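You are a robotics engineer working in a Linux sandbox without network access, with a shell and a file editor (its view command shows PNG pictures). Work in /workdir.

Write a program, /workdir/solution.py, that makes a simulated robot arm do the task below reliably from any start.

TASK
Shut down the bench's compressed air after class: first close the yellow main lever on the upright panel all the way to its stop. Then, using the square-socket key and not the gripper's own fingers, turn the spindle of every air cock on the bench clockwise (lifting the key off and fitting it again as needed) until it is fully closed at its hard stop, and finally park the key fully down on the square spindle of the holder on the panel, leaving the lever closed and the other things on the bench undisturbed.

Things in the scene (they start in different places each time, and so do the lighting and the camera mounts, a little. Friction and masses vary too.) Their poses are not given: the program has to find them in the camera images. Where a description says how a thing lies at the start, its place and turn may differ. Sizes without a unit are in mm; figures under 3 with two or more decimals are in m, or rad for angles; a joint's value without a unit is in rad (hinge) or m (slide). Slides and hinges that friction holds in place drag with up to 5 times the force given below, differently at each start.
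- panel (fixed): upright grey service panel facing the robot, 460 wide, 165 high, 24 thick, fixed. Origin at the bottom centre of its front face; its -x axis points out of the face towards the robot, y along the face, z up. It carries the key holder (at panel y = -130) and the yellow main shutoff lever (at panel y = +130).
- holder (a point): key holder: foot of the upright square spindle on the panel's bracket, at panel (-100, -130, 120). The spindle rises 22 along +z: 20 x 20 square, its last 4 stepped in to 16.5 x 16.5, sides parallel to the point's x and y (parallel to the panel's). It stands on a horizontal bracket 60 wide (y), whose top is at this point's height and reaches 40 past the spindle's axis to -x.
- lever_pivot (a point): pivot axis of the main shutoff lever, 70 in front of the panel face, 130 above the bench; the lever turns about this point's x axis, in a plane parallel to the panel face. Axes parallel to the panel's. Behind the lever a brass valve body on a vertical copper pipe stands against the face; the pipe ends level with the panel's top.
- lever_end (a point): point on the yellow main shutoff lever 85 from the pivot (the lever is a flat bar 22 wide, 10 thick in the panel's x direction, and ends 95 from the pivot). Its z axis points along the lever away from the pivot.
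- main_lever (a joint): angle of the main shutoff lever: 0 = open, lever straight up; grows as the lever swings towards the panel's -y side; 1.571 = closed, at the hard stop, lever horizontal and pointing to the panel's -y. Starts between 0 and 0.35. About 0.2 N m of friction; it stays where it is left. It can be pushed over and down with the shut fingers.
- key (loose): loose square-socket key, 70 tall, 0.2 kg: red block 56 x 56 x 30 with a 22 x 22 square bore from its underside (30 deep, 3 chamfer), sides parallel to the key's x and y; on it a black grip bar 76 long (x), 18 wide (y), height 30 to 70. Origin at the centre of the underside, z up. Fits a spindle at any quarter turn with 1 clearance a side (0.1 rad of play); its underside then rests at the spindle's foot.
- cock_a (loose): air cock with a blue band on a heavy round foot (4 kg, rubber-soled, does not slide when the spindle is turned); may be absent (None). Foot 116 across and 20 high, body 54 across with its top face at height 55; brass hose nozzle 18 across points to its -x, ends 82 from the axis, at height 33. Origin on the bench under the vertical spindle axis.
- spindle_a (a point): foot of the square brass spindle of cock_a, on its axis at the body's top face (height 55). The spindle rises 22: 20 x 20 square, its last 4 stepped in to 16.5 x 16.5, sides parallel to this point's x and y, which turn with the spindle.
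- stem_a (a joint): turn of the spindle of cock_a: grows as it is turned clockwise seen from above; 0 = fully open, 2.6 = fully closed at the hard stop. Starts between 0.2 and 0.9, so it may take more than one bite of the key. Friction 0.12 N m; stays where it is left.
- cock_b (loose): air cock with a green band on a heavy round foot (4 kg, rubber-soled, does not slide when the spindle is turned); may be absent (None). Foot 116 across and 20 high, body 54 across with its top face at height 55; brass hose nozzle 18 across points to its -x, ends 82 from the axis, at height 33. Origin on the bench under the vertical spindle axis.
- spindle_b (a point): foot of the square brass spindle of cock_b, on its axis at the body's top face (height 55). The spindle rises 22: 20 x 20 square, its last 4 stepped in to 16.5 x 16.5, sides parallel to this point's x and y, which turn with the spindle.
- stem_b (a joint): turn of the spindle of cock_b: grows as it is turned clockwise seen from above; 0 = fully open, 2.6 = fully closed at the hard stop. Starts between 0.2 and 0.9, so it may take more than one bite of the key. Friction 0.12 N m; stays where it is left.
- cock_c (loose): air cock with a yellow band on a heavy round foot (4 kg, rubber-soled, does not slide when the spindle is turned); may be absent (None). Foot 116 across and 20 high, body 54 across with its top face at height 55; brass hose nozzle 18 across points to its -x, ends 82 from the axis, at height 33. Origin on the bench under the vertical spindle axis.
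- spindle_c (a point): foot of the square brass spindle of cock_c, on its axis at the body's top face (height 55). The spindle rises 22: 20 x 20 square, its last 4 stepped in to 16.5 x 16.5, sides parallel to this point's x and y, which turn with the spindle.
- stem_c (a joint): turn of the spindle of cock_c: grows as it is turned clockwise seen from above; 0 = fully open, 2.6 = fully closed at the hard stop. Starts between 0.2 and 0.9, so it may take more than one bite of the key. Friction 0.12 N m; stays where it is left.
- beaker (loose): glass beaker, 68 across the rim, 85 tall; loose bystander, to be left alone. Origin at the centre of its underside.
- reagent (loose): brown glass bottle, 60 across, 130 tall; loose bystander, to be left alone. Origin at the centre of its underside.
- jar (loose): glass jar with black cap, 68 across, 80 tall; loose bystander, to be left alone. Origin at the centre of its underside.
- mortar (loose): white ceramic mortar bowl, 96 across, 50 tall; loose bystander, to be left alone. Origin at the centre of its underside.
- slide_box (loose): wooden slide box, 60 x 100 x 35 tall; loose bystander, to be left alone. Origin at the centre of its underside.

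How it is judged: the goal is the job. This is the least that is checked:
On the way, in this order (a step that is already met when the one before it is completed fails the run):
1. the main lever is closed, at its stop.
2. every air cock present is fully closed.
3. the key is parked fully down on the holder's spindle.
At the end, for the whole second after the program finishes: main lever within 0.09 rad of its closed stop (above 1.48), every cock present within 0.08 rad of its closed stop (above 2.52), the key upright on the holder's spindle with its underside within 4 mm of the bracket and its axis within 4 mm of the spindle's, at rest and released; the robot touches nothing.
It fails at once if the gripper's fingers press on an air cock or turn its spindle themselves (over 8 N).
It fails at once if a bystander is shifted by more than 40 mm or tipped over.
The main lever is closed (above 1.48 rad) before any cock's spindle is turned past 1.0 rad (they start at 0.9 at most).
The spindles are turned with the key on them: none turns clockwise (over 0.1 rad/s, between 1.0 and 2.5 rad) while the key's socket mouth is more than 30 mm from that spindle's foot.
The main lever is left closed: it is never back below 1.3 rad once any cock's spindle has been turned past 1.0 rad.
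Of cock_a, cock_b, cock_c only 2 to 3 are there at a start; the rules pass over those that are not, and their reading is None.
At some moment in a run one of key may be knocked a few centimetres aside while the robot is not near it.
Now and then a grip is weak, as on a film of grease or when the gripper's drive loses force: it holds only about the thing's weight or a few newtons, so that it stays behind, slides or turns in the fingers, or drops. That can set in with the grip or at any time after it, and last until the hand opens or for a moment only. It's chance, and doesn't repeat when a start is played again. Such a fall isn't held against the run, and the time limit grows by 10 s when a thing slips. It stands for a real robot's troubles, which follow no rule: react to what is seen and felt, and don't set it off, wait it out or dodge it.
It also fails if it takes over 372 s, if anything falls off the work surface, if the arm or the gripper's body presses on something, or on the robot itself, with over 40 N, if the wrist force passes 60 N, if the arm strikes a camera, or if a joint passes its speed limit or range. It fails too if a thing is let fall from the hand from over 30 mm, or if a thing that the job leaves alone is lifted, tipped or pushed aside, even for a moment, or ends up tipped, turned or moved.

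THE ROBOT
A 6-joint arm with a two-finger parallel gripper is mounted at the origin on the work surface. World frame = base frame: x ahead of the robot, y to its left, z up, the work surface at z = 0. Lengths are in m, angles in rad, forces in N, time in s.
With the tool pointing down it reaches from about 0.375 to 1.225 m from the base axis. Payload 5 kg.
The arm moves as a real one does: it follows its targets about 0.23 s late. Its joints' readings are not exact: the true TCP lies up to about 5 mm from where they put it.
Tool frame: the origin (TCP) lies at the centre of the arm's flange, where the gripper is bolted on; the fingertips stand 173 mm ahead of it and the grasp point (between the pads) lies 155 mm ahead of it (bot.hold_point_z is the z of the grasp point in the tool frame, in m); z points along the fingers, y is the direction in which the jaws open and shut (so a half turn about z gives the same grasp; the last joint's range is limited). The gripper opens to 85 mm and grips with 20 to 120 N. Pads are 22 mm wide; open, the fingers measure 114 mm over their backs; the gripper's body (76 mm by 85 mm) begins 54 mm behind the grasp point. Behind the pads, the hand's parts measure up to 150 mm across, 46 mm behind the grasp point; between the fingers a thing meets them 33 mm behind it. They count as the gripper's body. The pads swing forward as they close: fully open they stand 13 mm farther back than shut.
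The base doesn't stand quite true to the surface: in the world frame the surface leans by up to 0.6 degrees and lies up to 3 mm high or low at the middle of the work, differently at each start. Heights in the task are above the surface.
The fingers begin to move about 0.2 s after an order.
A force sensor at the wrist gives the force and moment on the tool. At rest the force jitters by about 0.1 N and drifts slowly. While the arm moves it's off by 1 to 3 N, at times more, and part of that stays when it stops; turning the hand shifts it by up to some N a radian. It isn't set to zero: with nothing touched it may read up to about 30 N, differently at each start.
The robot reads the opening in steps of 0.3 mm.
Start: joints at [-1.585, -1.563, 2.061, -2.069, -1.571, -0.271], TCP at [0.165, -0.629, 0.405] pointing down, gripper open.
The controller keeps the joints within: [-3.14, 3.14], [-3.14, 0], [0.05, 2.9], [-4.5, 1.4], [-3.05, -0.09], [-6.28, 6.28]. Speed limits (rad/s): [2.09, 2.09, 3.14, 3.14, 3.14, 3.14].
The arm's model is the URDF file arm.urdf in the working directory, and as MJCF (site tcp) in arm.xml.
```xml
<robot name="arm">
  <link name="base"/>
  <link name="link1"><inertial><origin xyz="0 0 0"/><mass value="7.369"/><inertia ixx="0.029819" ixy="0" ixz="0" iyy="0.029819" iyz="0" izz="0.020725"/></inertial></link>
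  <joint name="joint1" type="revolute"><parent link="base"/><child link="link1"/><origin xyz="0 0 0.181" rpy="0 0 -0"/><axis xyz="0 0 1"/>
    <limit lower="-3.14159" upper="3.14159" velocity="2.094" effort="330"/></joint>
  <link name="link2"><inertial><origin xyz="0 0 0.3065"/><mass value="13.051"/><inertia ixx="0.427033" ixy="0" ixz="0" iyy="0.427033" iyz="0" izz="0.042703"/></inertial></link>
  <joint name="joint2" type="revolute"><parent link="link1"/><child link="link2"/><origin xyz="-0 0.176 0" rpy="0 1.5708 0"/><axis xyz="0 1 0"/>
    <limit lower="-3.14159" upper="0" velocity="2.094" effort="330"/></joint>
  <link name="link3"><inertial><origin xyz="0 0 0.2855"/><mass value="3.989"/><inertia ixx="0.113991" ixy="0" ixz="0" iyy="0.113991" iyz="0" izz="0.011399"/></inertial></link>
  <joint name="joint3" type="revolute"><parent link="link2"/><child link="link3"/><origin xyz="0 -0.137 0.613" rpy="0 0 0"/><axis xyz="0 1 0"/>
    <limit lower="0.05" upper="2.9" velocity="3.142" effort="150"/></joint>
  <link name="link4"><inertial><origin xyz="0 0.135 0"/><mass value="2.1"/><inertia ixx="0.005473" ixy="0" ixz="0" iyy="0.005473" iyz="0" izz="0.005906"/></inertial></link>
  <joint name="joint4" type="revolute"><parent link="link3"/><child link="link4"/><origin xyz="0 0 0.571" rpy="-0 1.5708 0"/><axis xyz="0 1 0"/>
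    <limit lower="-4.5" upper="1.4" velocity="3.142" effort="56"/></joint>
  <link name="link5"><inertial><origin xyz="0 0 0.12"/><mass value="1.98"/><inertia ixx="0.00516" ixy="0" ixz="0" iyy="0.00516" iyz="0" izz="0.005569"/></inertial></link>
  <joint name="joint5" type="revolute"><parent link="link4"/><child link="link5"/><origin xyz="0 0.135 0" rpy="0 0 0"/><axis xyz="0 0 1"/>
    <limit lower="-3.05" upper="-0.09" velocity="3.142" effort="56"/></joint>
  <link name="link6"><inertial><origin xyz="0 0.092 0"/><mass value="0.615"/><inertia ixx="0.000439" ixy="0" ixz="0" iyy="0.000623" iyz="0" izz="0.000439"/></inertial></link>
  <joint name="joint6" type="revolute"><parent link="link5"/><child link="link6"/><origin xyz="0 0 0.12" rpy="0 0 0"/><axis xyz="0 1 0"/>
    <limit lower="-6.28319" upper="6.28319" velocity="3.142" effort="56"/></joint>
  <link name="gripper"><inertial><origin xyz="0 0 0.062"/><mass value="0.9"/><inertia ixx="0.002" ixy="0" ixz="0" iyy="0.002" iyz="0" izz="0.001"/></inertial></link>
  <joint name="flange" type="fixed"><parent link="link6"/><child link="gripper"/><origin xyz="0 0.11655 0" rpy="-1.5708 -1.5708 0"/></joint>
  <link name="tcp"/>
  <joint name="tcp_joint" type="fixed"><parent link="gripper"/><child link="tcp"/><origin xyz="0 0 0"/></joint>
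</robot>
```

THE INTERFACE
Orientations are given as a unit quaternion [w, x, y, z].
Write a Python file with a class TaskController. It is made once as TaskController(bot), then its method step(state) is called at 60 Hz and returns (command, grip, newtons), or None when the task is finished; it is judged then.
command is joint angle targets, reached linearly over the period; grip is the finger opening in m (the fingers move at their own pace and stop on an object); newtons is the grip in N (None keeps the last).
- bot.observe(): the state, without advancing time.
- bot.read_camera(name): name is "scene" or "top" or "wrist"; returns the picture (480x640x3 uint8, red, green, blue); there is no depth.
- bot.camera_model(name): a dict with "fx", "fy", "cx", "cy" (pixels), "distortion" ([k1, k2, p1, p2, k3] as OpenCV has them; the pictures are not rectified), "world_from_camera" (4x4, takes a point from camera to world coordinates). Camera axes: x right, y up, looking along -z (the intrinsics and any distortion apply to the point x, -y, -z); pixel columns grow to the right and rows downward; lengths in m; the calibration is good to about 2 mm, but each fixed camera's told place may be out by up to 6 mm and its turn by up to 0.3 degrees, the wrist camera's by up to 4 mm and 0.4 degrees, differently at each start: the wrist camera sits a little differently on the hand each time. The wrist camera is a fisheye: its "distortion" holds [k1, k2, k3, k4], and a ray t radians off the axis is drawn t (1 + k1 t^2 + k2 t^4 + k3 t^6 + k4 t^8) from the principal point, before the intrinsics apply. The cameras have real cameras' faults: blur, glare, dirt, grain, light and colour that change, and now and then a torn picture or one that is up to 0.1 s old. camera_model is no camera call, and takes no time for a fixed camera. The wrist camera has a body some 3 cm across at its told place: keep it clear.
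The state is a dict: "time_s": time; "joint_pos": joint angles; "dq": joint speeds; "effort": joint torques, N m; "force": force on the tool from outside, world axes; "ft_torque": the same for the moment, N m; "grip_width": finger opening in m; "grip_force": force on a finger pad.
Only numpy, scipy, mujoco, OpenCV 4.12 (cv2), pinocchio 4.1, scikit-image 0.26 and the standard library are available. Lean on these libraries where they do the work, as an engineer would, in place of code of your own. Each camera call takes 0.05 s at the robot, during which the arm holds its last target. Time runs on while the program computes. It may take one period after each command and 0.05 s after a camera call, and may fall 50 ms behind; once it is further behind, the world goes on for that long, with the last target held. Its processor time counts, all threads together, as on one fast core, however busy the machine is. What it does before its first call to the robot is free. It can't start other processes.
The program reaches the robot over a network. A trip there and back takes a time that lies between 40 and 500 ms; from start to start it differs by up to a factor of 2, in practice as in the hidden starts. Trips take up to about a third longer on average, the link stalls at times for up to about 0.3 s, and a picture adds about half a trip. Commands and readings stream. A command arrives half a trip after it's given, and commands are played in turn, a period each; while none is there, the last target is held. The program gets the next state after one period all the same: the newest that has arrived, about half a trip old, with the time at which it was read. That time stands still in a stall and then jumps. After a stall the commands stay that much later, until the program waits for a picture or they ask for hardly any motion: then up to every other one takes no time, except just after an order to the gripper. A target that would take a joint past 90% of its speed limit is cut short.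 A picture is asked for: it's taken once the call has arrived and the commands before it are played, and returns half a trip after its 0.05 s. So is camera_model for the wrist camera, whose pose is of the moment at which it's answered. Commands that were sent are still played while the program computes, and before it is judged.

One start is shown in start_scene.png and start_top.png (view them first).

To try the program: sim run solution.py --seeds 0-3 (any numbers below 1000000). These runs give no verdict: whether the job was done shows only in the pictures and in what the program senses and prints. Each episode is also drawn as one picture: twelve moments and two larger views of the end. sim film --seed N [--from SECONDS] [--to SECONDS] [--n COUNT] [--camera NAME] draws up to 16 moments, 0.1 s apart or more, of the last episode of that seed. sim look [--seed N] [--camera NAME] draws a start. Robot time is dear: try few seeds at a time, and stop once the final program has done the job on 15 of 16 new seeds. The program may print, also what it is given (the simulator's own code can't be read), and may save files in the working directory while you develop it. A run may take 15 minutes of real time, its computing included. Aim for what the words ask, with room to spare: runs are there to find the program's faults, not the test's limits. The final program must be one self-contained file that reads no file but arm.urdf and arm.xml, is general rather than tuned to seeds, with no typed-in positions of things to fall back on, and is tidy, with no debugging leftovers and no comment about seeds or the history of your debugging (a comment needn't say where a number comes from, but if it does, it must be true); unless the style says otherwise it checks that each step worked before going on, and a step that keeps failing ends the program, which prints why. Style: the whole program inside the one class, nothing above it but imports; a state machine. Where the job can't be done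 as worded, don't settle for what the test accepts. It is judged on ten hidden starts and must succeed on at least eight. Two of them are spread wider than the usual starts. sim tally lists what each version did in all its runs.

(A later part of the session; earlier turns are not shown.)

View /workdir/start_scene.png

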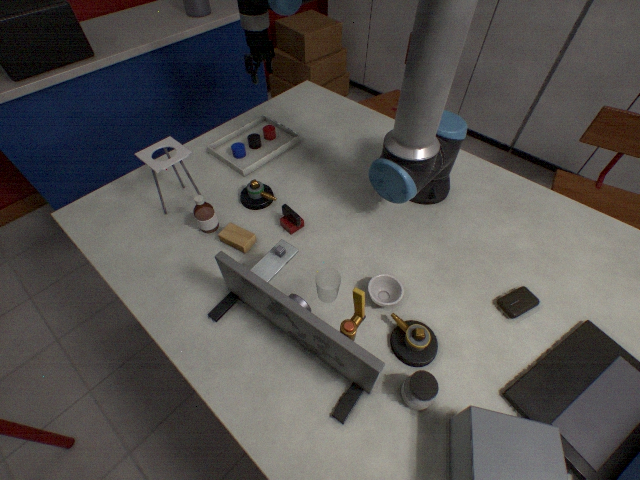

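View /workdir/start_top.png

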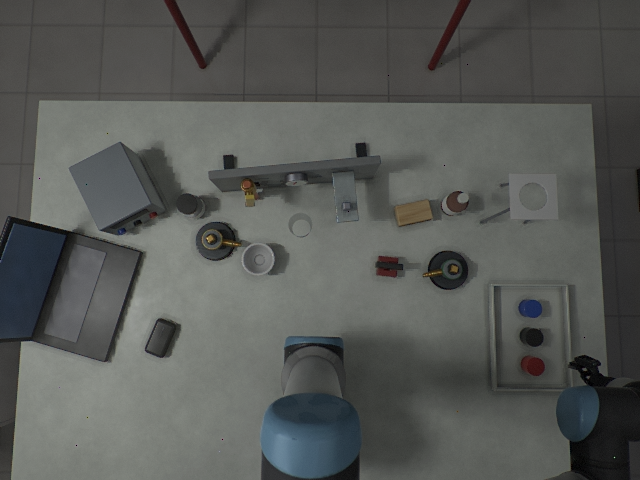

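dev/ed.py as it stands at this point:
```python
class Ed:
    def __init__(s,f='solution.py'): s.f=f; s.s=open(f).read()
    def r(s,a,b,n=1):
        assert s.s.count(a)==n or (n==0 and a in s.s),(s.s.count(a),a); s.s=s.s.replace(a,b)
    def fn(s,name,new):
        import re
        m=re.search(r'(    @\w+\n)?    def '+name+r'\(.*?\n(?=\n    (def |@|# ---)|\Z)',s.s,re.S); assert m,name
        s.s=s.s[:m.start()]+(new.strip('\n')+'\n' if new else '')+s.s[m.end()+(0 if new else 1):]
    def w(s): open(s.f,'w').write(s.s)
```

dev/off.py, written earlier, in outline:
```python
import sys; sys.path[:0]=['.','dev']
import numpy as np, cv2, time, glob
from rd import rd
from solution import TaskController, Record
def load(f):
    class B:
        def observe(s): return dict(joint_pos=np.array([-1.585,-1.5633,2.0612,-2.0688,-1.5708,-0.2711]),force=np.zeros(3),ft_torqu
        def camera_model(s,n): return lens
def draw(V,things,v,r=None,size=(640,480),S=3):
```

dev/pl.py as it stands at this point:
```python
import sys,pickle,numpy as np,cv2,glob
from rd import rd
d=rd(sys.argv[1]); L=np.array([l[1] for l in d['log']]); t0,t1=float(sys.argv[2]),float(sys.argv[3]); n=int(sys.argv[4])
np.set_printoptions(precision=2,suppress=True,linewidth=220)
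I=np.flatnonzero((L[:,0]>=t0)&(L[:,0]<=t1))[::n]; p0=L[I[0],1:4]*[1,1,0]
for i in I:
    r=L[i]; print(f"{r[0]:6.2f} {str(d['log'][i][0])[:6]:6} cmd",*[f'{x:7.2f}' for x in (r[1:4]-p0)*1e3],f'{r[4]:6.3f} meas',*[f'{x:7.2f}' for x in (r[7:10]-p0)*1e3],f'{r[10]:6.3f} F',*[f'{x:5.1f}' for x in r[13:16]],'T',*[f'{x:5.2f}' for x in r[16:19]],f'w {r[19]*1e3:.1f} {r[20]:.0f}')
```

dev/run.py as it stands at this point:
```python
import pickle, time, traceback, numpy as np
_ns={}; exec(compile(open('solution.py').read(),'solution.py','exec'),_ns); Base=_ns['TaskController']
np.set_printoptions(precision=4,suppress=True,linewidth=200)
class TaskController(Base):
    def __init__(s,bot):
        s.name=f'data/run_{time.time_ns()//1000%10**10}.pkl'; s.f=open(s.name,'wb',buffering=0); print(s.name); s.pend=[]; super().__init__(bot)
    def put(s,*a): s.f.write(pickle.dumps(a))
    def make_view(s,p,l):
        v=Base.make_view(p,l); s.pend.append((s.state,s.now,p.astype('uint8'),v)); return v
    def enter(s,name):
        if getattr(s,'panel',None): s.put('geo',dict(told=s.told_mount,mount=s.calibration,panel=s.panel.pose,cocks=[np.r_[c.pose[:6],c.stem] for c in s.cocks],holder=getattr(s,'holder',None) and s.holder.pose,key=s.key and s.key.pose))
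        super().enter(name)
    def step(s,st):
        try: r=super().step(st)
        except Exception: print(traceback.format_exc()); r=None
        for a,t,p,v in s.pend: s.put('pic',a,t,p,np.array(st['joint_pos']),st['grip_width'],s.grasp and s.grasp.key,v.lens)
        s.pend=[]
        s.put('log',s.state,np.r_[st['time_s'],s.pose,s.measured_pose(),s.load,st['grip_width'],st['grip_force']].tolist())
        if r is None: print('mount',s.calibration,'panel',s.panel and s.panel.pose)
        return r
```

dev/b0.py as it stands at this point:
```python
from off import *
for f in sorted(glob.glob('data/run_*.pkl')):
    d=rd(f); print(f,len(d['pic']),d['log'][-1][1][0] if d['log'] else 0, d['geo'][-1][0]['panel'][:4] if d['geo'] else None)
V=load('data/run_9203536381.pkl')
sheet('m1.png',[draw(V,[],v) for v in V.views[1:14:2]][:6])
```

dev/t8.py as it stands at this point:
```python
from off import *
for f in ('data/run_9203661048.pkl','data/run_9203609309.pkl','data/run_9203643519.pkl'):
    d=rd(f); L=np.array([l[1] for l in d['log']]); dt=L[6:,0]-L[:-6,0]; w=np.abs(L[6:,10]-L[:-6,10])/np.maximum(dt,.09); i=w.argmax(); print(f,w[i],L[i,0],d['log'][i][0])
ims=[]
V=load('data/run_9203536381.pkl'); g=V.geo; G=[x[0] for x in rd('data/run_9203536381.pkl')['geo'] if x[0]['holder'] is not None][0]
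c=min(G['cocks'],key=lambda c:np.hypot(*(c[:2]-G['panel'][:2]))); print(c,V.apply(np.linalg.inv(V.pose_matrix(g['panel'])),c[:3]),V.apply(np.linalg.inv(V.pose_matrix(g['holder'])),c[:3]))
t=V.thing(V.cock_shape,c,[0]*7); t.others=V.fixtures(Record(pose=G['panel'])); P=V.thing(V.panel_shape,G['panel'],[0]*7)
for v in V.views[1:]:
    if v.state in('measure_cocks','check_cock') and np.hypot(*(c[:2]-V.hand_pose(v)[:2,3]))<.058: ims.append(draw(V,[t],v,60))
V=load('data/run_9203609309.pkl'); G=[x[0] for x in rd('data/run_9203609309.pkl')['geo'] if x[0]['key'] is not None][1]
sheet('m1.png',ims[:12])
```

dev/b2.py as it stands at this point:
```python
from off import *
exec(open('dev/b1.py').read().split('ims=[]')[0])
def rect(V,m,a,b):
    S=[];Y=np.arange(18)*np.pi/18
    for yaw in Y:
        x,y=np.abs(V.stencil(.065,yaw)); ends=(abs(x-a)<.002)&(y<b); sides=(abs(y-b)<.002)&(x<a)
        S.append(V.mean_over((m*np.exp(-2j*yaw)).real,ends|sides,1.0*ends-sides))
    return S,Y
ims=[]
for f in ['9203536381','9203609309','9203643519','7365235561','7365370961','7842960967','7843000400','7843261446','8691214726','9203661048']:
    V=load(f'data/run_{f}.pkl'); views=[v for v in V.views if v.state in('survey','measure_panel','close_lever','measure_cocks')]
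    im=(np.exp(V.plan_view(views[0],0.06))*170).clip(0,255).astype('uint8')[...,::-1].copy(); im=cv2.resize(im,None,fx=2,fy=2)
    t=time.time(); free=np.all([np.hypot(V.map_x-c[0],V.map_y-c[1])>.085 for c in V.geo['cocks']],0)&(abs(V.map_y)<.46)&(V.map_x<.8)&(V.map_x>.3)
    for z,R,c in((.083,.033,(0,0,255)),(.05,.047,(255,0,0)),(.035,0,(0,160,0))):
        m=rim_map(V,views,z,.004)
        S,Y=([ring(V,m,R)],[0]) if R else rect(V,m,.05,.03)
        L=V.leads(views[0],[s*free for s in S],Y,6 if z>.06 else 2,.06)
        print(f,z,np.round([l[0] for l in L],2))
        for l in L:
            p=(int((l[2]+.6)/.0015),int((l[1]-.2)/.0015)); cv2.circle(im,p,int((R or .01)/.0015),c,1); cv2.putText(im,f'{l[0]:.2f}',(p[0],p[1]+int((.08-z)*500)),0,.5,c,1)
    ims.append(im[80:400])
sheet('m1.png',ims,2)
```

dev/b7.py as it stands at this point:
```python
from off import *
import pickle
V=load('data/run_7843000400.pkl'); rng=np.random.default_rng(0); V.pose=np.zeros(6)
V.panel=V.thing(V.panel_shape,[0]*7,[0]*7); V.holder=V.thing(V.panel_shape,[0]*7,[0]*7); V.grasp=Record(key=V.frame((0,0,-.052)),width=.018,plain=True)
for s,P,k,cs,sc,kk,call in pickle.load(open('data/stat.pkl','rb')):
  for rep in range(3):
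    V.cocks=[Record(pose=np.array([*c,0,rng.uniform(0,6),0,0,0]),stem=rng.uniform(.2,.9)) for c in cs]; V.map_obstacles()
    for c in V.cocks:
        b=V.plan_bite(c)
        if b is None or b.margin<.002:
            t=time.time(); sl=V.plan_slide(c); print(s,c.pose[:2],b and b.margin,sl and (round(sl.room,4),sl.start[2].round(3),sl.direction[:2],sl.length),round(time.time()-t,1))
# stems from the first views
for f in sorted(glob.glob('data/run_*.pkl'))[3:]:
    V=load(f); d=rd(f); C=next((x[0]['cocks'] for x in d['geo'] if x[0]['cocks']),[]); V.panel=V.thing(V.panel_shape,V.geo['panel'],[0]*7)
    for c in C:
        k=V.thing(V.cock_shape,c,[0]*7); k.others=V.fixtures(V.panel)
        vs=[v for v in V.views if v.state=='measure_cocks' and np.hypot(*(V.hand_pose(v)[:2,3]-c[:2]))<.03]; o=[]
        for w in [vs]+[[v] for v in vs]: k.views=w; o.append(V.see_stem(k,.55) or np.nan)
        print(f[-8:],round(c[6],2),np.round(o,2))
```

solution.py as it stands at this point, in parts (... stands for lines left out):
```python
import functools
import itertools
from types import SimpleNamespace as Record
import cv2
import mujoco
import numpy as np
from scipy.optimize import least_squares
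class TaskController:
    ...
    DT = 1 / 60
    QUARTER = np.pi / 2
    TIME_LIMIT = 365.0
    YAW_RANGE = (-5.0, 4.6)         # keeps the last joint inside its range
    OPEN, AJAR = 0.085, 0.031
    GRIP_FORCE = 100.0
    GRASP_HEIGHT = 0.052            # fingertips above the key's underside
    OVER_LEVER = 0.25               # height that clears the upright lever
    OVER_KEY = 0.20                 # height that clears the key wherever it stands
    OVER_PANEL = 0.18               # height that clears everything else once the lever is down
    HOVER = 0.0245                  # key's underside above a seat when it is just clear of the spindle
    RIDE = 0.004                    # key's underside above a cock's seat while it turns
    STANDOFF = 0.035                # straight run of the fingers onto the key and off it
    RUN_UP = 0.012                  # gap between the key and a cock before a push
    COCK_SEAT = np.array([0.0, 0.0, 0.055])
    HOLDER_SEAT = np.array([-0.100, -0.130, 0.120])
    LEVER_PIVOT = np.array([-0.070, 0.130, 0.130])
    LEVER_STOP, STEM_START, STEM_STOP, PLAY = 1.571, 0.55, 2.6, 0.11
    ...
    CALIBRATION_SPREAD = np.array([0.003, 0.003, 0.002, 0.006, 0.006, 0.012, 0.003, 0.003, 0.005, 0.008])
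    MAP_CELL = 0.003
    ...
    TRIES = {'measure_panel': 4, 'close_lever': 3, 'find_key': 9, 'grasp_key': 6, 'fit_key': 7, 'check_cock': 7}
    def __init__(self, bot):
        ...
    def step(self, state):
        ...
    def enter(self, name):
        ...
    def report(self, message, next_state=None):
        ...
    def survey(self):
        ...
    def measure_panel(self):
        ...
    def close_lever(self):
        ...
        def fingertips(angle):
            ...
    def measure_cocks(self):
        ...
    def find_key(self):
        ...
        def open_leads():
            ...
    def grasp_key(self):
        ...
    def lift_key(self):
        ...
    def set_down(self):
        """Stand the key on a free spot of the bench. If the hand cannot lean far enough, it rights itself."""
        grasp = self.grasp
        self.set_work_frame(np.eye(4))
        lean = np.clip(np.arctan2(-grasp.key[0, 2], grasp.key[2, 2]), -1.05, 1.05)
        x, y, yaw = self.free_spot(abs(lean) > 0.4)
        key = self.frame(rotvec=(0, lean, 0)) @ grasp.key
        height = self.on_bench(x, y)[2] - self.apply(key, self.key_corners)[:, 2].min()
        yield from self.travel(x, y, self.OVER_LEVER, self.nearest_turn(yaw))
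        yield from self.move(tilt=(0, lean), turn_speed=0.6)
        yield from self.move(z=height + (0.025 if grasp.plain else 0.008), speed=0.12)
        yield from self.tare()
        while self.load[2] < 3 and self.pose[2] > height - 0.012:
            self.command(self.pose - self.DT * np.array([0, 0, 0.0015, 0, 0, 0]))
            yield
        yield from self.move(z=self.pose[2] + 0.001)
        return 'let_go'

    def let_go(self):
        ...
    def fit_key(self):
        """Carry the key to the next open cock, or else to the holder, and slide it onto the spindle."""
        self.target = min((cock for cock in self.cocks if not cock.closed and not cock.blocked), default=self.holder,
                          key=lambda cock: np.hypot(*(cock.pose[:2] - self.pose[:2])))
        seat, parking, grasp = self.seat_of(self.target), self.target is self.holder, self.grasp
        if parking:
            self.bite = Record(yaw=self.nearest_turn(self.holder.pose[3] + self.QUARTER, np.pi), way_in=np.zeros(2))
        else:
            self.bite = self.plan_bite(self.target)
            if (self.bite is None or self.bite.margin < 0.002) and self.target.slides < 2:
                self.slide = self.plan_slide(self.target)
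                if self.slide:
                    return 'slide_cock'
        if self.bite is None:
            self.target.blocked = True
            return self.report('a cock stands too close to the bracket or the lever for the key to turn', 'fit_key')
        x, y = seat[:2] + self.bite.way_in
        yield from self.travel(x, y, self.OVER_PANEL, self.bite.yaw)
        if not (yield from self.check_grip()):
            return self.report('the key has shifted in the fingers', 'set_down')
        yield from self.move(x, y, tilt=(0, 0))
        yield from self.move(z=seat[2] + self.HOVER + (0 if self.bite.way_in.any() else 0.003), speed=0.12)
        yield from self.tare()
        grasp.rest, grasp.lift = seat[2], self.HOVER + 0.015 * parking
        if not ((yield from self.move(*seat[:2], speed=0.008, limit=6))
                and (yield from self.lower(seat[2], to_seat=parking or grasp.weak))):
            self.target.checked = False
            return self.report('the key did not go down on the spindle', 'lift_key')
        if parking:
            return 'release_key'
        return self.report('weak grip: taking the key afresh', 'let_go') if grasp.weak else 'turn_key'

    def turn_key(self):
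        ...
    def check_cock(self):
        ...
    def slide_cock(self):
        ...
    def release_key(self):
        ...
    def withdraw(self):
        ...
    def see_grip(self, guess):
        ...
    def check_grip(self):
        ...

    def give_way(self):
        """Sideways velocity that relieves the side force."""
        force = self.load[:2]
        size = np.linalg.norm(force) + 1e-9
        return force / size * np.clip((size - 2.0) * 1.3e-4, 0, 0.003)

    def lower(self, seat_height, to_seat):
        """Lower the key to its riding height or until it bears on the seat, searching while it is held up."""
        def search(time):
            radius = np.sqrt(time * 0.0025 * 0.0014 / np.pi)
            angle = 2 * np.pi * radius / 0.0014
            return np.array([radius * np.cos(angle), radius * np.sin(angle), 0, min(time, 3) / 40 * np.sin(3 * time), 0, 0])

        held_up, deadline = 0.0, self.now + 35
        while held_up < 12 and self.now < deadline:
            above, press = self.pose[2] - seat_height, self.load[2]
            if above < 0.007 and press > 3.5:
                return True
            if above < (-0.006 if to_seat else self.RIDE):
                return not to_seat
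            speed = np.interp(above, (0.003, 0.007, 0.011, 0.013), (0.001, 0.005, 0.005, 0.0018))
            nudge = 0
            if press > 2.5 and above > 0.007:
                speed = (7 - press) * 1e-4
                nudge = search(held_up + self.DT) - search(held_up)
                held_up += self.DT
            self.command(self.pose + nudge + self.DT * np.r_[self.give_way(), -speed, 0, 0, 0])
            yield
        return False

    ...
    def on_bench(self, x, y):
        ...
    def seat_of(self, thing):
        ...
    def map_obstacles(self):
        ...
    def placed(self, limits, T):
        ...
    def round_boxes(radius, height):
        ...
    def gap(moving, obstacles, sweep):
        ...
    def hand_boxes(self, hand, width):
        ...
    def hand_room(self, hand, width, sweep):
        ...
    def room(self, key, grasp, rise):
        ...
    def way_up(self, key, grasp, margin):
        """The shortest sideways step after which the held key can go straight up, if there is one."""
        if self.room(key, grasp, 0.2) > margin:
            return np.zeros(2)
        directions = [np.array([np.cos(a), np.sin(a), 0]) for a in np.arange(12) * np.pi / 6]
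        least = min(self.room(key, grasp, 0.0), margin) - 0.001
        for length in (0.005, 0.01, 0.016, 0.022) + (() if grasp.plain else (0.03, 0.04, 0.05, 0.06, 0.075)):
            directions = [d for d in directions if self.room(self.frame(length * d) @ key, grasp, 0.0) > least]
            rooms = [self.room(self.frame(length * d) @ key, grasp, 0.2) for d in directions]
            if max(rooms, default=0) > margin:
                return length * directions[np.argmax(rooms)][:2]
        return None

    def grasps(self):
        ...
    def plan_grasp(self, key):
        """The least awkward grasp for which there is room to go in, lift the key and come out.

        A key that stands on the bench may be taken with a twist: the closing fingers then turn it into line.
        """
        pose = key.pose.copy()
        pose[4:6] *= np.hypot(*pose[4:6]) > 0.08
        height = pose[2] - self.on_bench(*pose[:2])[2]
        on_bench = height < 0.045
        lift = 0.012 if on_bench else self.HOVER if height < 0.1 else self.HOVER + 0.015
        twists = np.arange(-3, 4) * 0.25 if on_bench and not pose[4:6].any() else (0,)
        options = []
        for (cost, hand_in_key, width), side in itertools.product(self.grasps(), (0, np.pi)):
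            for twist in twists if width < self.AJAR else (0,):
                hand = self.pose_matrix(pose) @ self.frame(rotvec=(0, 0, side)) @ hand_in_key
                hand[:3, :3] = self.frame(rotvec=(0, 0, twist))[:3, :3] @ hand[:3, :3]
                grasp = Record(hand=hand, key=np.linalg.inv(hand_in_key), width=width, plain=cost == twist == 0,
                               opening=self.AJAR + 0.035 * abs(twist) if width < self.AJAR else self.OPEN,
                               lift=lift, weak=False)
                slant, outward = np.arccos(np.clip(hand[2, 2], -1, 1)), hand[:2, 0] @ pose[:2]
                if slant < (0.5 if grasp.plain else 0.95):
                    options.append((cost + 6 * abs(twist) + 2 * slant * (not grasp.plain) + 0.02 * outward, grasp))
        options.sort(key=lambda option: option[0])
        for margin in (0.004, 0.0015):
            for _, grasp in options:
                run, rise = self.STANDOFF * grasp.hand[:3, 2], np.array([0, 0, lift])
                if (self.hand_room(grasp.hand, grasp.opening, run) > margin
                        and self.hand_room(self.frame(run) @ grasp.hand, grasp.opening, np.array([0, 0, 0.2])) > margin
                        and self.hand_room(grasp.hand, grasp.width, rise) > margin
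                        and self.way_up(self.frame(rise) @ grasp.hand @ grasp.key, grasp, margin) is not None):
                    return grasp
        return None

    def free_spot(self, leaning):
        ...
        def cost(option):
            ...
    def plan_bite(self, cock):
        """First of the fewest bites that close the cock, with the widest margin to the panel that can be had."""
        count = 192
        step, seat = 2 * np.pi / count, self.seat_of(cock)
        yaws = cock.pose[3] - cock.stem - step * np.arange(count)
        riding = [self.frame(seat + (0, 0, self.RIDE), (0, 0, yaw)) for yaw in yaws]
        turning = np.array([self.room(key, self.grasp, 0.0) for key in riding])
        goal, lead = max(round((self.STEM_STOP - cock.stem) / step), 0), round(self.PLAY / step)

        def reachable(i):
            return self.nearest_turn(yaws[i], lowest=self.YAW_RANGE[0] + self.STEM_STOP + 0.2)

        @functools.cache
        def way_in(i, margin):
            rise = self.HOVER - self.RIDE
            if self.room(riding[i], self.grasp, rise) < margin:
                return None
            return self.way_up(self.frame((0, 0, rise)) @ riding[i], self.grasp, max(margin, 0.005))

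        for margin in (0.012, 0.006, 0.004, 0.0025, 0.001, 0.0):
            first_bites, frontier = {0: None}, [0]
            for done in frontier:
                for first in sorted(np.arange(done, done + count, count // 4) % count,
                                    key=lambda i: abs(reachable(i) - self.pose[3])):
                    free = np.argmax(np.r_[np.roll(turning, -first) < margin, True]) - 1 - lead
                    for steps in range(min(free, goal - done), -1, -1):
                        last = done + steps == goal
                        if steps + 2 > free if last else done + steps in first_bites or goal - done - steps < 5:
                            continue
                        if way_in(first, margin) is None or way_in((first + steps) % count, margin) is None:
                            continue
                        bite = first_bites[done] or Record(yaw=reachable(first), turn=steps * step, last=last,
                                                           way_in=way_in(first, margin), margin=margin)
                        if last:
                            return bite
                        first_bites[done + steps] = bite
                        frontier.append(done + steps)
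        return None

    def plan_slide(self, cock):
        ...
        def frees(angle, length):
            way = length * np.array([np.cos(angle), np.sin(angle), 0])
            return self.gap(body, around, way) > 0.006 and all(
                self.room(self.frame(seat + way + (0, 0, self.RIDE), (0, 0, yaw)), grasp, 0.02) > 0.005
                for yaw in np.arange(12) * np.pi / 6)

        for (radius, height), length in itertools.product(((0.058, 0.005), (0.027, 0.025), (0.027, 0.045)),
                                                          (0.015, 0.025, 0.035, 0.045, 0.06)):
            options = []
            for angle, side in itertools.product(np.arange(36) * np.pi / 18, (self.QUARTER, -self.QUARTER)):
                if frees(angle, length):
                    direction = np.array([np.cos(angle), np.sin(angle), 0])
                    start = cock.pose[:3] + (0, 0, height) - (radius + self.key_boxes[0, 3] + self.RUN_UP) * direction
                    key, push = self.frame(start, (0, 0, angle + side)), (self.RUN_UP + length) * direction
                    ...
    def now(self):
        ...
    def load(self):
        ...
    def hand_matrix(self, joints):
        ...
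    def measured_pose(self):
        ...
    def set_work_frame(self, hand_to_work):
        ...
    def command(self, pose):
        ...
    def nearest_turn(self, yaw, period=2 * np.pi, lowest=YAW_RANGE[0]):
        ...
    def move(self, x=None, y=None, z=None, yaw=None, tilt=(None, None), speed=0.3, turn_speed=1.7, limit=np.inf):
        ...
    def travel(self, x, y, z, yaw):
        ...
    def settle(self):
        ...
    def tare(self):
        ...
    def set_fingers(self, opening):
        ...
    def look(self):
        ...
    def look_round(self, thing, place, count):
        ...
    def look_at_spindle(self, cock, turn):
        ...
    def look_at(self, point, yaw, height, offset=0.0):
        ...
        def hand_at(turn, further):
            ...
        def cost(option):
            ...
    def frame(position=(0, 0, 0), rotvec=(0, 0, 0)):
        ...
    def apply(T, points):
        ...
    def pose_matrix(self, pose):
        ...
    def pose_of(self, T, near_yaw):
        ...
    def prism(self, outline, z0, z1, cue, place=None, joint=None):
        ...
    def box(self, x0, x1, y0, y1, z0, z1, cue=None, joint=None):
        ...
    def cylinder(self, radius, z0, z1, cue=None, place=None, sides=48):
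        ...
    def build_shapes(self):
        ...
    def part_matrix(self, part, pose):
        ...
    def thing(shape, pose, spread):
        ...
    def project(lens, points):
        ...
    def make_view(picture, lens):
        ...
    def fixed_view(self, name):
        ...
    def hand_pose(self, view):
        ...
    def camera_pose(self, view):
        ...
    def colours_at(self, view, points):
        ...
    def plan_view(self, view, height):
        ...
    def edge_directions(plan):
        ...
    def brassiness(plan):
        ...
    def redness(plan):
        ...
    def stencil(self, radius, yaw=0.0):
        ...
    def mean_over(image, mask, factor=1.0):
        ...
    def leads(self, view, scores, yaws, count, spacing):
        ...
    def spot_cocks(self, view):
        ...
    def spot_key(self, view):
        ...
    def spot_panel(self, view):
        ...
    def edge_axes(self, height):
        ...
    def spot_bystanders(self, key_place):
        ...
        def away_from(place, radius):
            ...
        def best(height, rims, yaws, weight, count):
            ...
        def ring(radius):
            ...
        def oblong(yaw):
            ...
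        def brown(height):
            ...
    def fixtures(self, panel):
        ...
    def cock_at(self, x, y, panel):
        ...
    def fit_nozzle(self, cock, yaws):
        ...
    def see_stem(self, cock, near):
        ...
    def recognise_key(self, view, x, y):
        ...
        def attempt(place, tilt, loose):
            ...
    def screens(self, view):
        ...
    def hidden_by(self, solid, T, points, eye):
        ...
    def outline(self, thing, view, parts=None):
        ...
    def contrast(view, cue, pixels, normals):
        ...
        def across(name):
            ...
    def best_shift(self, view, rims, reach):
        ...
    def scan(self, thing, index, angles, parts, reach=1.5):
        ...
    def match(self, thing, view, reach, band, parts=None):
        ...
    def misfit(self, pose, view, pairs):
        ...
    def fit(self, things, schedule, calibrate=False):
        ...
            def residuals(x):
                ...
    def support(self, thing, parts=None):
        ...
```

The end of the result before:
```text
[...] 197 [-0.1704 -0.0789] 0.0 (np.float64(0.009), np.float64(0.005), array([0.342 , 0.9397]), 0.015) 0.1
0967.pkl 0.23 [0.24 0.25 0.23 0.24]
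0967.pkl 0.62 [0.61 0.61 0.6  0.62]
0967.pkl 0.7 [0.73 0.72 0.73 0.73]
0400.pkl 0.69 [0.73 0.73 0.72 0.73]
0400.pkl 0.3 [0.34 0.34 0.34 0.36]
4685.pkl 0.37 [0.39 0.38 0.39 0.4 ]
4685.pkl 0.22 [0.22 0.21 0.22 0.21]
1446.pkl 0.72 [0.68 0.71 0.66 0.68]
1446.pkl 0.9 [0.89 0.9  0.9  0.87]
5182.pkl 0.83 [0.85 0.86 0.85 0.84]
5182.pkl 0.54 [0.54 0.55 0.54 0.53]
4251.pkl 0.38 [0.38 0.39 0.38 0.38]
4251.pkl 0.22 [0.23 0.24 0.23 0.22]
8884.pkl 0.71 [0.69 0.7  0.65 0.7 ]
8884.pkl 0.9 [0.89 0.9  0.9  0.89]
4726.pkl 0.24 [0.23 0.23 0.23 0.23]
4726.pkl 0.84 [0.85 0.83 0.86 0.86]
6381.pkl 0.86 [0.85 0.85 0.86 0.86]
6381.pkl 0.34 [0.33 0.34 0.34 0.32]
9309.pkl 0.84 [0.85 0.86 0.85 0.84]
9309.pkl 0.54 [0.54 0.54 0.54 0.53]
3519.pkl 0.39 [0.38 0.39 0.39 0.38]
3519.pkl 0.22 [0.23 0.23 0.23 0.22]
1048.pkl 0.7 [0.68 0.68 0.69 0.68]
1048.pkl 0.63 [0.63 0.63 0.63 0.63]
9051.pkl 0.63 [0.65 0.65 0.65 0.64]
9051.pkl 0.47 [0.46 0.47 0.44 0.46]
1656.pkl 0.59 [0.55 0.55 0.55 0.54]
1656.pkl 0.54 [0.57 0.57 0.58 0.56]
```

```bash
cd /workdir && cat > dev/e24.py <<'E'
from ed import Ed
e=Ed()
e.r("""            for angle, side in itertools.product(np.arange(36) * np.pi / 18, (self.QUARTER, -self.QUARTER)):
                if frees(angle, length):
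                    direction = np.array([np.cos(angle), np.sin(angle), 0])
                    start = cock.pose[:3] + (0, 0, height) - (radius + self.key_boxes[0, 3] + self.RUN_UP) * direction
""","""            for angle, side, aside in itertools.product(np.arange(36) * np.pi / 18, (self.QUARTER, -self.QUARTER),
                                                        (0, 0.018, -0.018)):
                if frees(angle, length):
                    course = self.frame(cock.pose[:3], (0, 0, angle))
                    direction = course[:3, 0]
                    start = self.apply(course, np.array([-radius - self.key_boxes[0, 3] - self.RUN_UP, aside, height]))
""")
e.w()
E
python dev/e24.py; sed -i '/^# stems from/,$d' dev/b7.py; python dev/b7.py | grep -E '^(102|104|113|133|134|145|149|168|178|182)'; cat > dev/b8.py <<'E'
from off import *
ims=[]
for f in ['9203536381','9203609309','9203643519']:
    V=load(f'data/run_{f}.pkl'); P=V.geo['panel']; T=V.pose_matrix(P); vs=[v for v in V.views if v.lens is V.wrist_lens]
    E=[V.apply(np.linalg.inv(T),V.camera_pose(v)[:3,3]) for v in vs]
    for i in np.argsort([-(e[1]+.1)/(e[2]-.11)/np.linalg.norm(e-(-.09,-.1,.12))*(e[0]>-.2) for e in E])[:2]:
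        x,z=np.meshgrid(np.arange(-.15,-.03,.0002),np.arange(.135,.095,-.0002)); im=V.colours_at(vs[i],V.apply(T,np.stack([x,np.full_like(x,-.1),z],-1)))
        im=(im*190).clip(0,255).astype('uint8')[...,::-1].copy()
        for zz in (.12,.112,.11,.108): im[int(round((.135-zz)/.0002)),::6]=(0,255,0)
        ims.append(im)
sheet('m1.png',ims,2)
E
python dev/b8.py; python dev/pl.py data/run_9203536381.pkl 108 115 15
```

View /workdir/m1.png

```text
102 [-0.106   0.0364] 0.001 (np.float64(0.005), np.float64(0.025), array([-0., -1.]), 0.035) 0.5
104 [-0.0877  0.0413] None None 0.4
104 [-0.0877  0.0413] None None 0.4
104 [-0.0877  0.0413] None None 0.4
113 [-0.0974  0.0299] None (np.float64(0.005), np.float64(0.025), array([ 0.1736, -0.9848]), 0.045) 0.7
113 [-0.0974  0.0299] None (np.float64(0.0037), np.float64(0.025), array([-0.6428,  0.766 ]), 0.035) 0.7
113 [-0.0974  0.0299] None (np.float64(0.0037), np.float64(0.025), array([-0.6428,  0.766 ]), 0.035) 0.9
133 [-0.0879 -0.0717] None None 1.0
133 [-0.0879 -0.0717] None None 0.5
133 [-0.0879 -0.0717] None None 0.7
134 [-0.153 -0.096] None (np.float64(0.0089), np.float64(0.005), array([0.342 , 0.9397]), 0.045) 0.3
134 [-0.153 -0.096] None (np.float64(0.009), np.float64(0.005), array([0.342 , 0.9397]), 0.045) 0.3
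134 [-0.153 -0.096] None (np.float64(0.006), np.float64(0.005), array([0., 1.]), 0.045) 0.3
145 [-0.1568 -0.0985] None (np.float64(0.0046), np.float64(0.005), array([0.342 , 0.9397]), 0.045) 0.3
145 [-0.1568 -0.0985] None (np.float64(0.0049), np.float64(0.005), array([-0.766 , -0.6428]), 0.035) 0.2
145 [-0.1568 -0.0985] None (np.float64(0.0065), np.float64(0.005), array([-0.766 , -0.6428]), 0.035) 0.2
149 [-0.1132 -0.0669] None (np.float64(0.009), np.float64(0.005), array([0.866, 0.5  ]), 0.025) 0.2
149 [-0.1132 -0.0669] None None 1.2
149 [-0.1132 -0.0669] None (np.float64(0.009), np.float64(0.005), array([0.866, 0.5  ]), 0.025) 0.2
168 [-0.1035  0.0545] None None 0.4
168 [-0.1035  0.0545] None None 0.4
168 [-0.1035  0.0545] None None 0.0
178 [-0.165 -0.096] 0.0 (np.float64(0.0031), np.float64(0.005), array([-0.766 , -0.6428]), 0.025) 0.1
178 [-0.165 -0.096] None (np.float64(0.0071), np.float64(0.005), array([0.342 , 0.9397]), 0.045) 0.2
178 [-0.165 -0.096] 0.0 (np.float64(0.0031), np.float64(0.005), array([-0.766 , -0.6428]), 0.025) 0.1
182 [-0.15  -0.075] 0.0 (np.float64(0.009), np.float64(0.005), array([0.5  , 0.866]), 0.025) 0.1
182 [-0.15  -0.075] 0.0 (np.float64(0.0048), np.float64(0.005), array([0.5  , 0.866]), 0.025) 0.1
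182 [-0.15  -0.075] 0.0 (np.float64(0.0051), np.float64(0.005), array([0.6428, 0.766 ]), 0.025) 0.1
108.01 fit_ke cmd    0.00    0.00  180.00 -0.061 meas   -1.30   22.97  179.81 -0.319 F  -1.9  -1.3  -0.5 T  0.14 -0.20  0.11 w 15.9 98
108.26 fit_ke cmd    0.03   -0.58  180.00 -0.055 meas   -0.33    5.50  179.87 -0.124 F  -2.1  -2.3   0.0 T  0.19 -0.21  0.09 w 15.9 98
108.50 fit_ke cmd    0.03   -0.58  180.00 -0.055 meas   -0.15    0.33  179.82 -0.065 F  -2.0  -2.1  -0.3 T  0.25 -0.22  0.09 w 15.9 98
108.75 fit_ke cmd    0.03   -0.58  180.00 -0.055 meas   -0.08   -0.42  179.86 -0.056 F  -2.0  -1.9  -0.1 T  0.27 -0.21  0.09 w 15.9 98
109.25 fit_ke cmd    0.03   -0.58  178.70 -0.055 meas   -0.09   -0.52  179.82 -0.055 F  -2.0  -1.6  -0.0 T  0.27 -0.21  0.10 w 15.9 98
109.51 fit_ke cmd    0.03   -0.58  162.20 -0.055 meas   -0.04   -0.53  179.39 -0.055 F  -1.9  -1.7   0.3 T  0.27 -0.22  0.09 w 15.9 98
109.75 fit_ke cmd    0.03   -0.58  134.62 -0.055 meas    0.06   -0.56  170.27 -0.055 F  -1.4  -2.0   0.3 T  0.27 -0.21  0.09 w 15.9 98
110.01 fit_ke cmd    0.03   -0.58  106.03 -0.055 meas    0.13   -0.60  146.95 -0.055 F  -1.2  -1.8   0.0 T  0.27 -0.22  0.09 w 15.9 98
110.26 fit_ke cmd    0.03   -0.58   86.51 -0.055 meas    0.15   -0.65  118.88 -0.055 F  -1.8  -2.9  -0.3 T  0.28 -0.21  0.08 w 15.9 98
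110.51 fit_ke cmd    0.03   -0.58   83.28 -0.055 meas   -0.05   -0.55   95.17 -0.055 F  -2.2  -2.5  -0.7 T  0.28 -0.21  0.09 w 15.9 98
110.76 fit_ke cmd    0.03   -0.58   83.28 -0.055 meas   -0.17   -0.47   84.90 -0.055 F  -1.9  -1.9  -0.4 T  0.27 -0.21  0.09 w 15.9 98
111.01 fit_ke cmd    0.03   -0.58   83.28 -0.055 meas   -0.14   -0.52   83.35 -0.055 F  -1.7  -2.1   0.1 T  0.27 -0.21  0.09 w 15.9 98
111.26 fit_ke cmd    0.03   -0.58   83.28 -0.055 meas   -0.12   -0.49   83.15 -0.055 F  -1.8  -1.9  -0.1 T  0.27 -0.20  0.09 w 15.9 98
111.50 fit_ke cmd    0.03   -1.00   83.28 -0.055 meas   -0.07   -0.49   83.17 -0.055 F   0.0   0.1   0.0 T -0.00  0.00 -0.00 w 15.9 98
111.76 fit_ke cmd    0.03   -2.21   83.28 -0.055 meas   -0.10   -0.74   83.16 -0.055 F  -0.0   0.1   0.0 T  0.00 -0.00  0.00 w 15.9 98
112.01 fit_ke cmd    0.03   -3.94   83.28 -0.055 meas   -0.08   -1.59   83.15 -0.055 F  -0.2   0.0   0.0 T  0.00 -0.01  0.00 w 15.9 98
112.25 fit_ke cmd    0.03   -5.91   83.28 -0.055 meas   -0.07   -3.03   83.16 -0.055 F  -0.1  -0.2  -0.1 T  0.00 -0.00 -0.00 w 15.9 98
112.51 fit_ke cmd    0.03   -7.82   83.28 -0.055 meas   -0.11   -4.95   83.13 -0.055 F  -0.3   0.1   0.2 T  0.00 -0.01  0.00 w 15.9 98
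112.76 fit_ke cmd    0.03   -9.41   83.28 -0.055 meas   -0.10   -6.89   83.15 -0.055 F  -0.0  -0.1  -0.0 T -0.00 -0.00  0.00 w 15.9 98
113.01 fit_ke cmd    0.03  -10.40   83.28 -0.055 meas   -0.17   -8.32   83.06 -0.055 F  -0.4   4.1   0.5 T  1.24 -0.00  0.09 w 15.9 98
113.25 lift_k cmd   -0.20   -8.43   83.28 -0.054 meas   -0.25   -8.89   82.91 -0.054 F   0.0  12.4   1.9 T  3.81 -0.08  0.25 w 15.9 98
113.51 lift_k cmd   -0.20   -8.43   83.28 -0.054 meas   -0.37   -8.27   82.97 -0.054 F   0.9   5.4  -0.4 T  1.72 -0.31  0.14 w 15.9 98
113.76 lift_k cmd   -0.20   -8.43   83.28 -0.054 meas   -0.40   -8.13   83.02 -0.054 F   0.5   3.4  -0.4 T  1.13 -0.17  0.09 w 15.9 98
114.25 lift_k cmd   -0.20   -8.12   83.28 -0.054 meas   -0.40   -8.12   83.07 -0.054 F   0.4   3.2  -0.6 T  1.05 -0.15  0.09 w 15.9 98
114.51 lift_k cmd   -0.20   -5.22   83.28 -0.054 meas   -0.43   -7.99   83.02 -0.054 F   0.2   2.7  -0.5 T  0.85 -0.11  0.07 w 15.9 98
114.75 lift_k cmd   -0.20   -0.59   83.28 -0.054 meas   -0.33   -6.56   83.13 -0.054 F  -0.0  -0.2  -0.2 T -0.00 -0.00  0.00 w 15.9 98
115.00 lift_k cmd   -0.20    4.09   83.28 -0.054 meas   -0.32   -2.76   83.14 -0.054 F  -0.1  -0.1   0.1 T -0.00 -0.00 -0.01 w 15.9 98
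```

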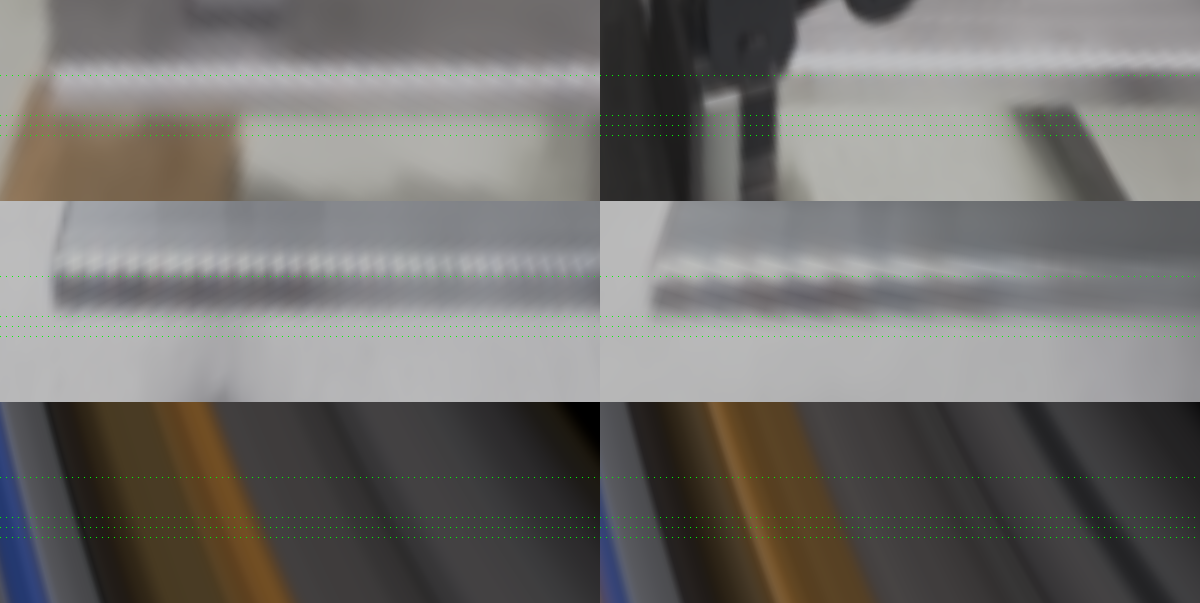

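```bash
cd /workdir && cat > dev/e25.py <<'E'
from ed import Ed
e=Ed()
e.r("HOVER = 0.0245                  #","HOVER = 0.023                   #")
e.r("""        while self.load[2] < 3 and self.pose[2] > height - 0.012:
            self.command(self.pose - self.DT * np.array([0, 0, 0.0015, 0, 0, 0]))
            yield
        yield from self.move(z=self.pose[2] + 0.001)
""","""        yield from self.touch_down(height - 0.012, 0.0)
""")
e.r("""        yield from self.move(z=seat[2] + self.HOVER + (0 if self.bite.way_in.any() else 0.003), speed=0.12)
        yield from self.tare()
        grasp.rest, grasp.lift = seat[2], self.HOVER + 0.015 * parking
""","""        yield from self.move(z=seat[2] + self.HOVER + 0.004, speed=0.12)
        yield from self.tare()
        grasp.rest, grasp.lift = seat[2], self.HOVER + (0.015 if parking else 0.001)
        if self.bite.way_in.any():      # the block barely passes between spindle and bracket: feel for the height
            yield from self.touch_down(seat[2] + self.HOVER - 0.004, 0.0008)
            grasp.lift = self.pose[2] - seat[2]
""")
e.r("""    def lower(self,""","""    def touch_down(self, lowest, gap):
        \"\"\"Creep down until something is felt, and end a gap above it.\"\"\"
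        while self.load[2] < 3 and self.pose[2] > lowest:
            self.command(self.pose - self.DT * np.array([0, 0, 0.0013, 0, 0, 0]))
            yield
        yield from self.move(z=self.measured_pose()[2] + gap)
        yield from self.settle()

    def lower(self,""")
e.r("(0.005, 0.01, 0.016, 0.022)","(0.008, 0.012, 0.017, 0.022)")
e.r("(0.012, 0.006, 0.004, 0.0025, 0.001, 0.0)","(0.012, 0.006, 0.004, 0.0025, 0.0015, 0.0)")
e.r("self.bite.margin < 0.002","self.bite.margin < 0.001")
e.r("lift = 0.012 if on_bench else self.HOVER if height < 0.1 else self.HOVER + 0.015","lift = 0.012 if on_bench else self.HOVER + (0.001 if height < 0.1 else 0.015)")
e.w()
E
python dev/e25.py; sed -i 's/b.margin<.002/b.margin<.001/' dev/b7.py; python dev/b7.py | cut -c1-100; sim run dev/run.py --seeds 134,149,182,113 2>&1 | cut -c1-220; sim tally | tail -2
```

```text
102 [-0.106   0.0364] 0.0 (np.float64(0.005), np.float64(0.025), array([-0., -1.]), 0.035) 0.5
104 [-0.0877  0.0413] None None 0.5
104 [-0.0877  0.0413] None None 0.5
104 [-0.0877  0.0413] None None 0.5
113 [-0.0974  0.0299] None (np.float64(0.005), np.float64(0.025), array([ 0.1736, -0.9848]), 0.045) 
113 [-0.0974  0.0299] None (np.float64(0.0037), np.float64(0.025), array([-0.6428,  0.766 ]), 0.035)
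113 [-0.0974  0.0299] None (np.float64(0.0037), np.float64(0.025), array([-0.6428,  0.766 ]), 0.035)
133 [-0.0879 -0.0717] None None 0.8
133 [-0.0879 -0.0717] None None 0.3
133 [-0.0879 -0.0717] None None 0.5
134 [-0.153 -0.096] None (np.float64(0.0089), np.float64(0.005), array([0.342 , 0.9397]), 0.045) 0.2
134 [-0.153 -0.096] None (np.float64(0.009), np.float64(0.005), array([0.342 , 0.9397]), 0.045) 0.2
134 [-0.153 -0.096] None (np.float64(0.006), np.float64(0.005), array([0., 1.]), 0.045) 0.2
145 [-0.1568 -0.0985] None (np.float64(0.0046), np.float64(0.005), array([0.342 , 0.9397]), 0.045) 0
145 [-0.1568 -0.0985] None (np.float64(0.0049), np.float64(0.005), array([-0.766 , -0.6428]), 0.035)
145 [-0.1568 -0.0985] None (np.float64(0.0065), np.float64(0.005), array([-0.766 , -0.6428]), 0.035)
149 [-0.1132 -0.0669] None (np.float64(0.009), np.float64(0.005), array([0.866, 0.5  ]), 0.025) 0.2
149 [-0.1132 -0.0669] None None 1.3
149 [-0.1132 -0.0669] None (np.float64(0.009), np.float64(0.005), array([0.866, 0.5  ]), 0.025) 0.3
168 [-0.1035  0.0545] None None 0.7
168 [-0.1035  0.0545] None None 0.6
168 [-0.1035  0.0545] None None 0.0
178 [-0.165 -0.096] None (np.float64(0.0071), np.float64(0.005), array([0.342 , 0.9397]), 0.045) 0.4
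seed 134: ran (235.23 s, 8.56 s of it while the program computed)
  peaks (forces smoothed over 0.04 s; joint_speed as a share of its limit): {'wrist_N': 42.46, 'joint_speed': 0.59}
  printed:
    data/run_718917350.pkl
    [ 16.1 s] measure_panel: lever at 0.29 rad
    [ 31.1 s] close_lever: stop felt at 1.53 rad, lever seen at 1.56 rad
    [ 53.8 s] measure_cocks: stems at 0.44, 0.34 rad
    [127.1 s] slide_cock: no room for the key to turn: slid the cock 42 mm
    [147.9 s] turn_key: turned to 1.56 rad
    [153.1 s] check_cock: stem seen at 1.50 rad
    [176.5 s] turn_key: turned to 2.68 rad, stop felt
    [181.7 s] check_cock: stem seen at 2.60 rad, closed
    [205.8 s] turn_key: turned to 2.70 rad, stop felt
    [210.5 s] check_cock: stem seen at 2.61 rad, closed
    [233.8 s] release_key: done: lever closed, 2 cocks closed, key parked
    mount [ 0.0009 -0.0001  0.0005 -0.0041 -0.0036  0.0154  0.0001 -0.0021  0.0003 -0.0069] panel [ 0.7176  0.0924 -0.0021 -0.0051  0.009   0.0009  1.571 ]
seed 149: ran (276.11 s, 11.04 s of it while the program computed)
  peaks (forces smoothed over 0.04 s; joint_speed as a share of its limit): {'wrist_N': 49.5, 'joint_speed': 0.62}
  printed:
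    data/run_719143028.pkl
    [ 14.8 s] measure_panel: lever at 0.08 rad
    [ 35.6 s] close_lever: stop felt at 1.64 rad, lever seen at 1.57 rad
    [ 71.5 s] measure_cocks: stems at 0.32, 0.57, 0.84 rad
    [ 99.8 s] lift_key: awkward grasp: standing the key on a free spot first
    [164.9 s] slide_cock: no room for the key to turn: slid the cock 4 mm
    [192.2 s] slide_cock: no room for the key to turn: slid the cock 4 mm
    [192.2 s] fit_key: a cock stands too close to the bracket or the lever for the key to turn
    [217.2 s] turn_key: turned to 2.68 rad, stop felt
    [221.8 s] check_cock: stem seen at 2.61 rad, closed
    [247.0 s] turn_key: turned to 2.68 rad, stop felt
    [251.4 s] check_cock: stem seen at 2.60 rad, closed
    [274.6 s] release_key: key parked, but the job is NOT done: 1 cock(s) had no room for the key
    mount [-0.0002  0.001   0.0002  0.0012 -0.0028  0.0102 -0.0005 -0.0003  0.0018 -0.0092] panel [ 0.6872 -0.085   0.0014 -0.0638  0.0088  0.0014  1.571 ]
seed 182: ran (220.71 s, 8.37 s of it while the program computed)
  peaks (forces smoothed over 0.04 s; joint_speed as a share of its limit): {'wrist_N': 48.29, 'joint_speed': 0.58}
  printed:
    data/run_718719730.pkl
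    [ 15.1 s] measure_panel: lever at -0.00 rad
    [ 33.4 s] close_lever: stop felt at 1.59 rad, lever seen at 1.54 rad
    [ 57.9 s] measure_cocks: stems at 0.87, 0.33 rad
    [102.3 s] turn_key: turned to 2.67 rad, stop felt
    [106.5 s] check_cock: stem seen at 2.61 rad, closed
    [133.5 s] slide_cock: no room for the key to turn: slid the cock 4 mm
    [156.9 s] turn_key: turned to 1.18 rad
    [162.8 s] check_cock: stem seen at 1.13 rad
    [191.9 s] turn_key: turned to 2.71 rad, stop felt
    [198.1 s] check_cock: stem seen at 2.64 rad, closed
    [219.3 s] release_key: done: lever closed, 2 cocks closed, key parked
    mount [-0.003   0.0018  0.0004 -0.0034 -0.0003  0.0122  0.0012 -0.0013  0.0015 -0.0064] panel [ 0.7122  0.0066  0.002   0.0017 -0.0035 -0.0032  1.571 ]
seed 113: ran (168.62 s, 8.14 s of it while the program computed)
  peaks (forces smoothed over 0.04 s; joint_speed as a share of its limit): {'wrist_N': 25.12, 'joint_speed': 0.57}
  printed:
    data/run_719119092.pkl
    [ 14.3 s] measure_panel: lever at 0.19 rad
    [ 31.1 s] close_lever: stop felt at 1.56 rad, lever seen at 1.55 rad
    [ 65.4 s] measure_cocks: stems at 0.53, 0.27, 0.34 rad
    [110.2 s] turn_key: turned to 2.68 rad, stop felt
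    [114.5 s] check_cock: stem seen at 2.60 rad, closed
    [114.5 s] fit_key: a cock stands too close to the bracket or the lever for the key to turn
    [140.5 s] turn_key: turned to 2.65 rad, stop felt
    [145.1 s] check_cock: stem seen at 2.58 rad, closed
    [167.2 s] release_key: key parked, but the job is NOT done: 1 cock(s) had no room for the key
    mount [-0.0008 -0.002  -0.0009 -0.003   0.0034  0.0125  0.0027 -0.0028  0.0043 -0.0094] panel [ 0.637  -0.0909  0.0019  0.0587  0.0029  0.0051  1.571 ]
seed 113 drawn, picture: /workdir/pics/film_39_113.png
seed 134 drawn, picture: /workdir/pics/film_39_134.png
seed 149 drawn, picture: /workdir/pics/film_39_149.png
seed 182 drawn, picture: /workdir/pics/film_39_182.png
4 run
version 10, dev/run.py: 4 runs, on seeds 113,134,149,182; peak wrist force 50 N, highest fall 0 mm, largest shift of a thing to be left alone 0 mm
The program as it stands hasn't run.
```

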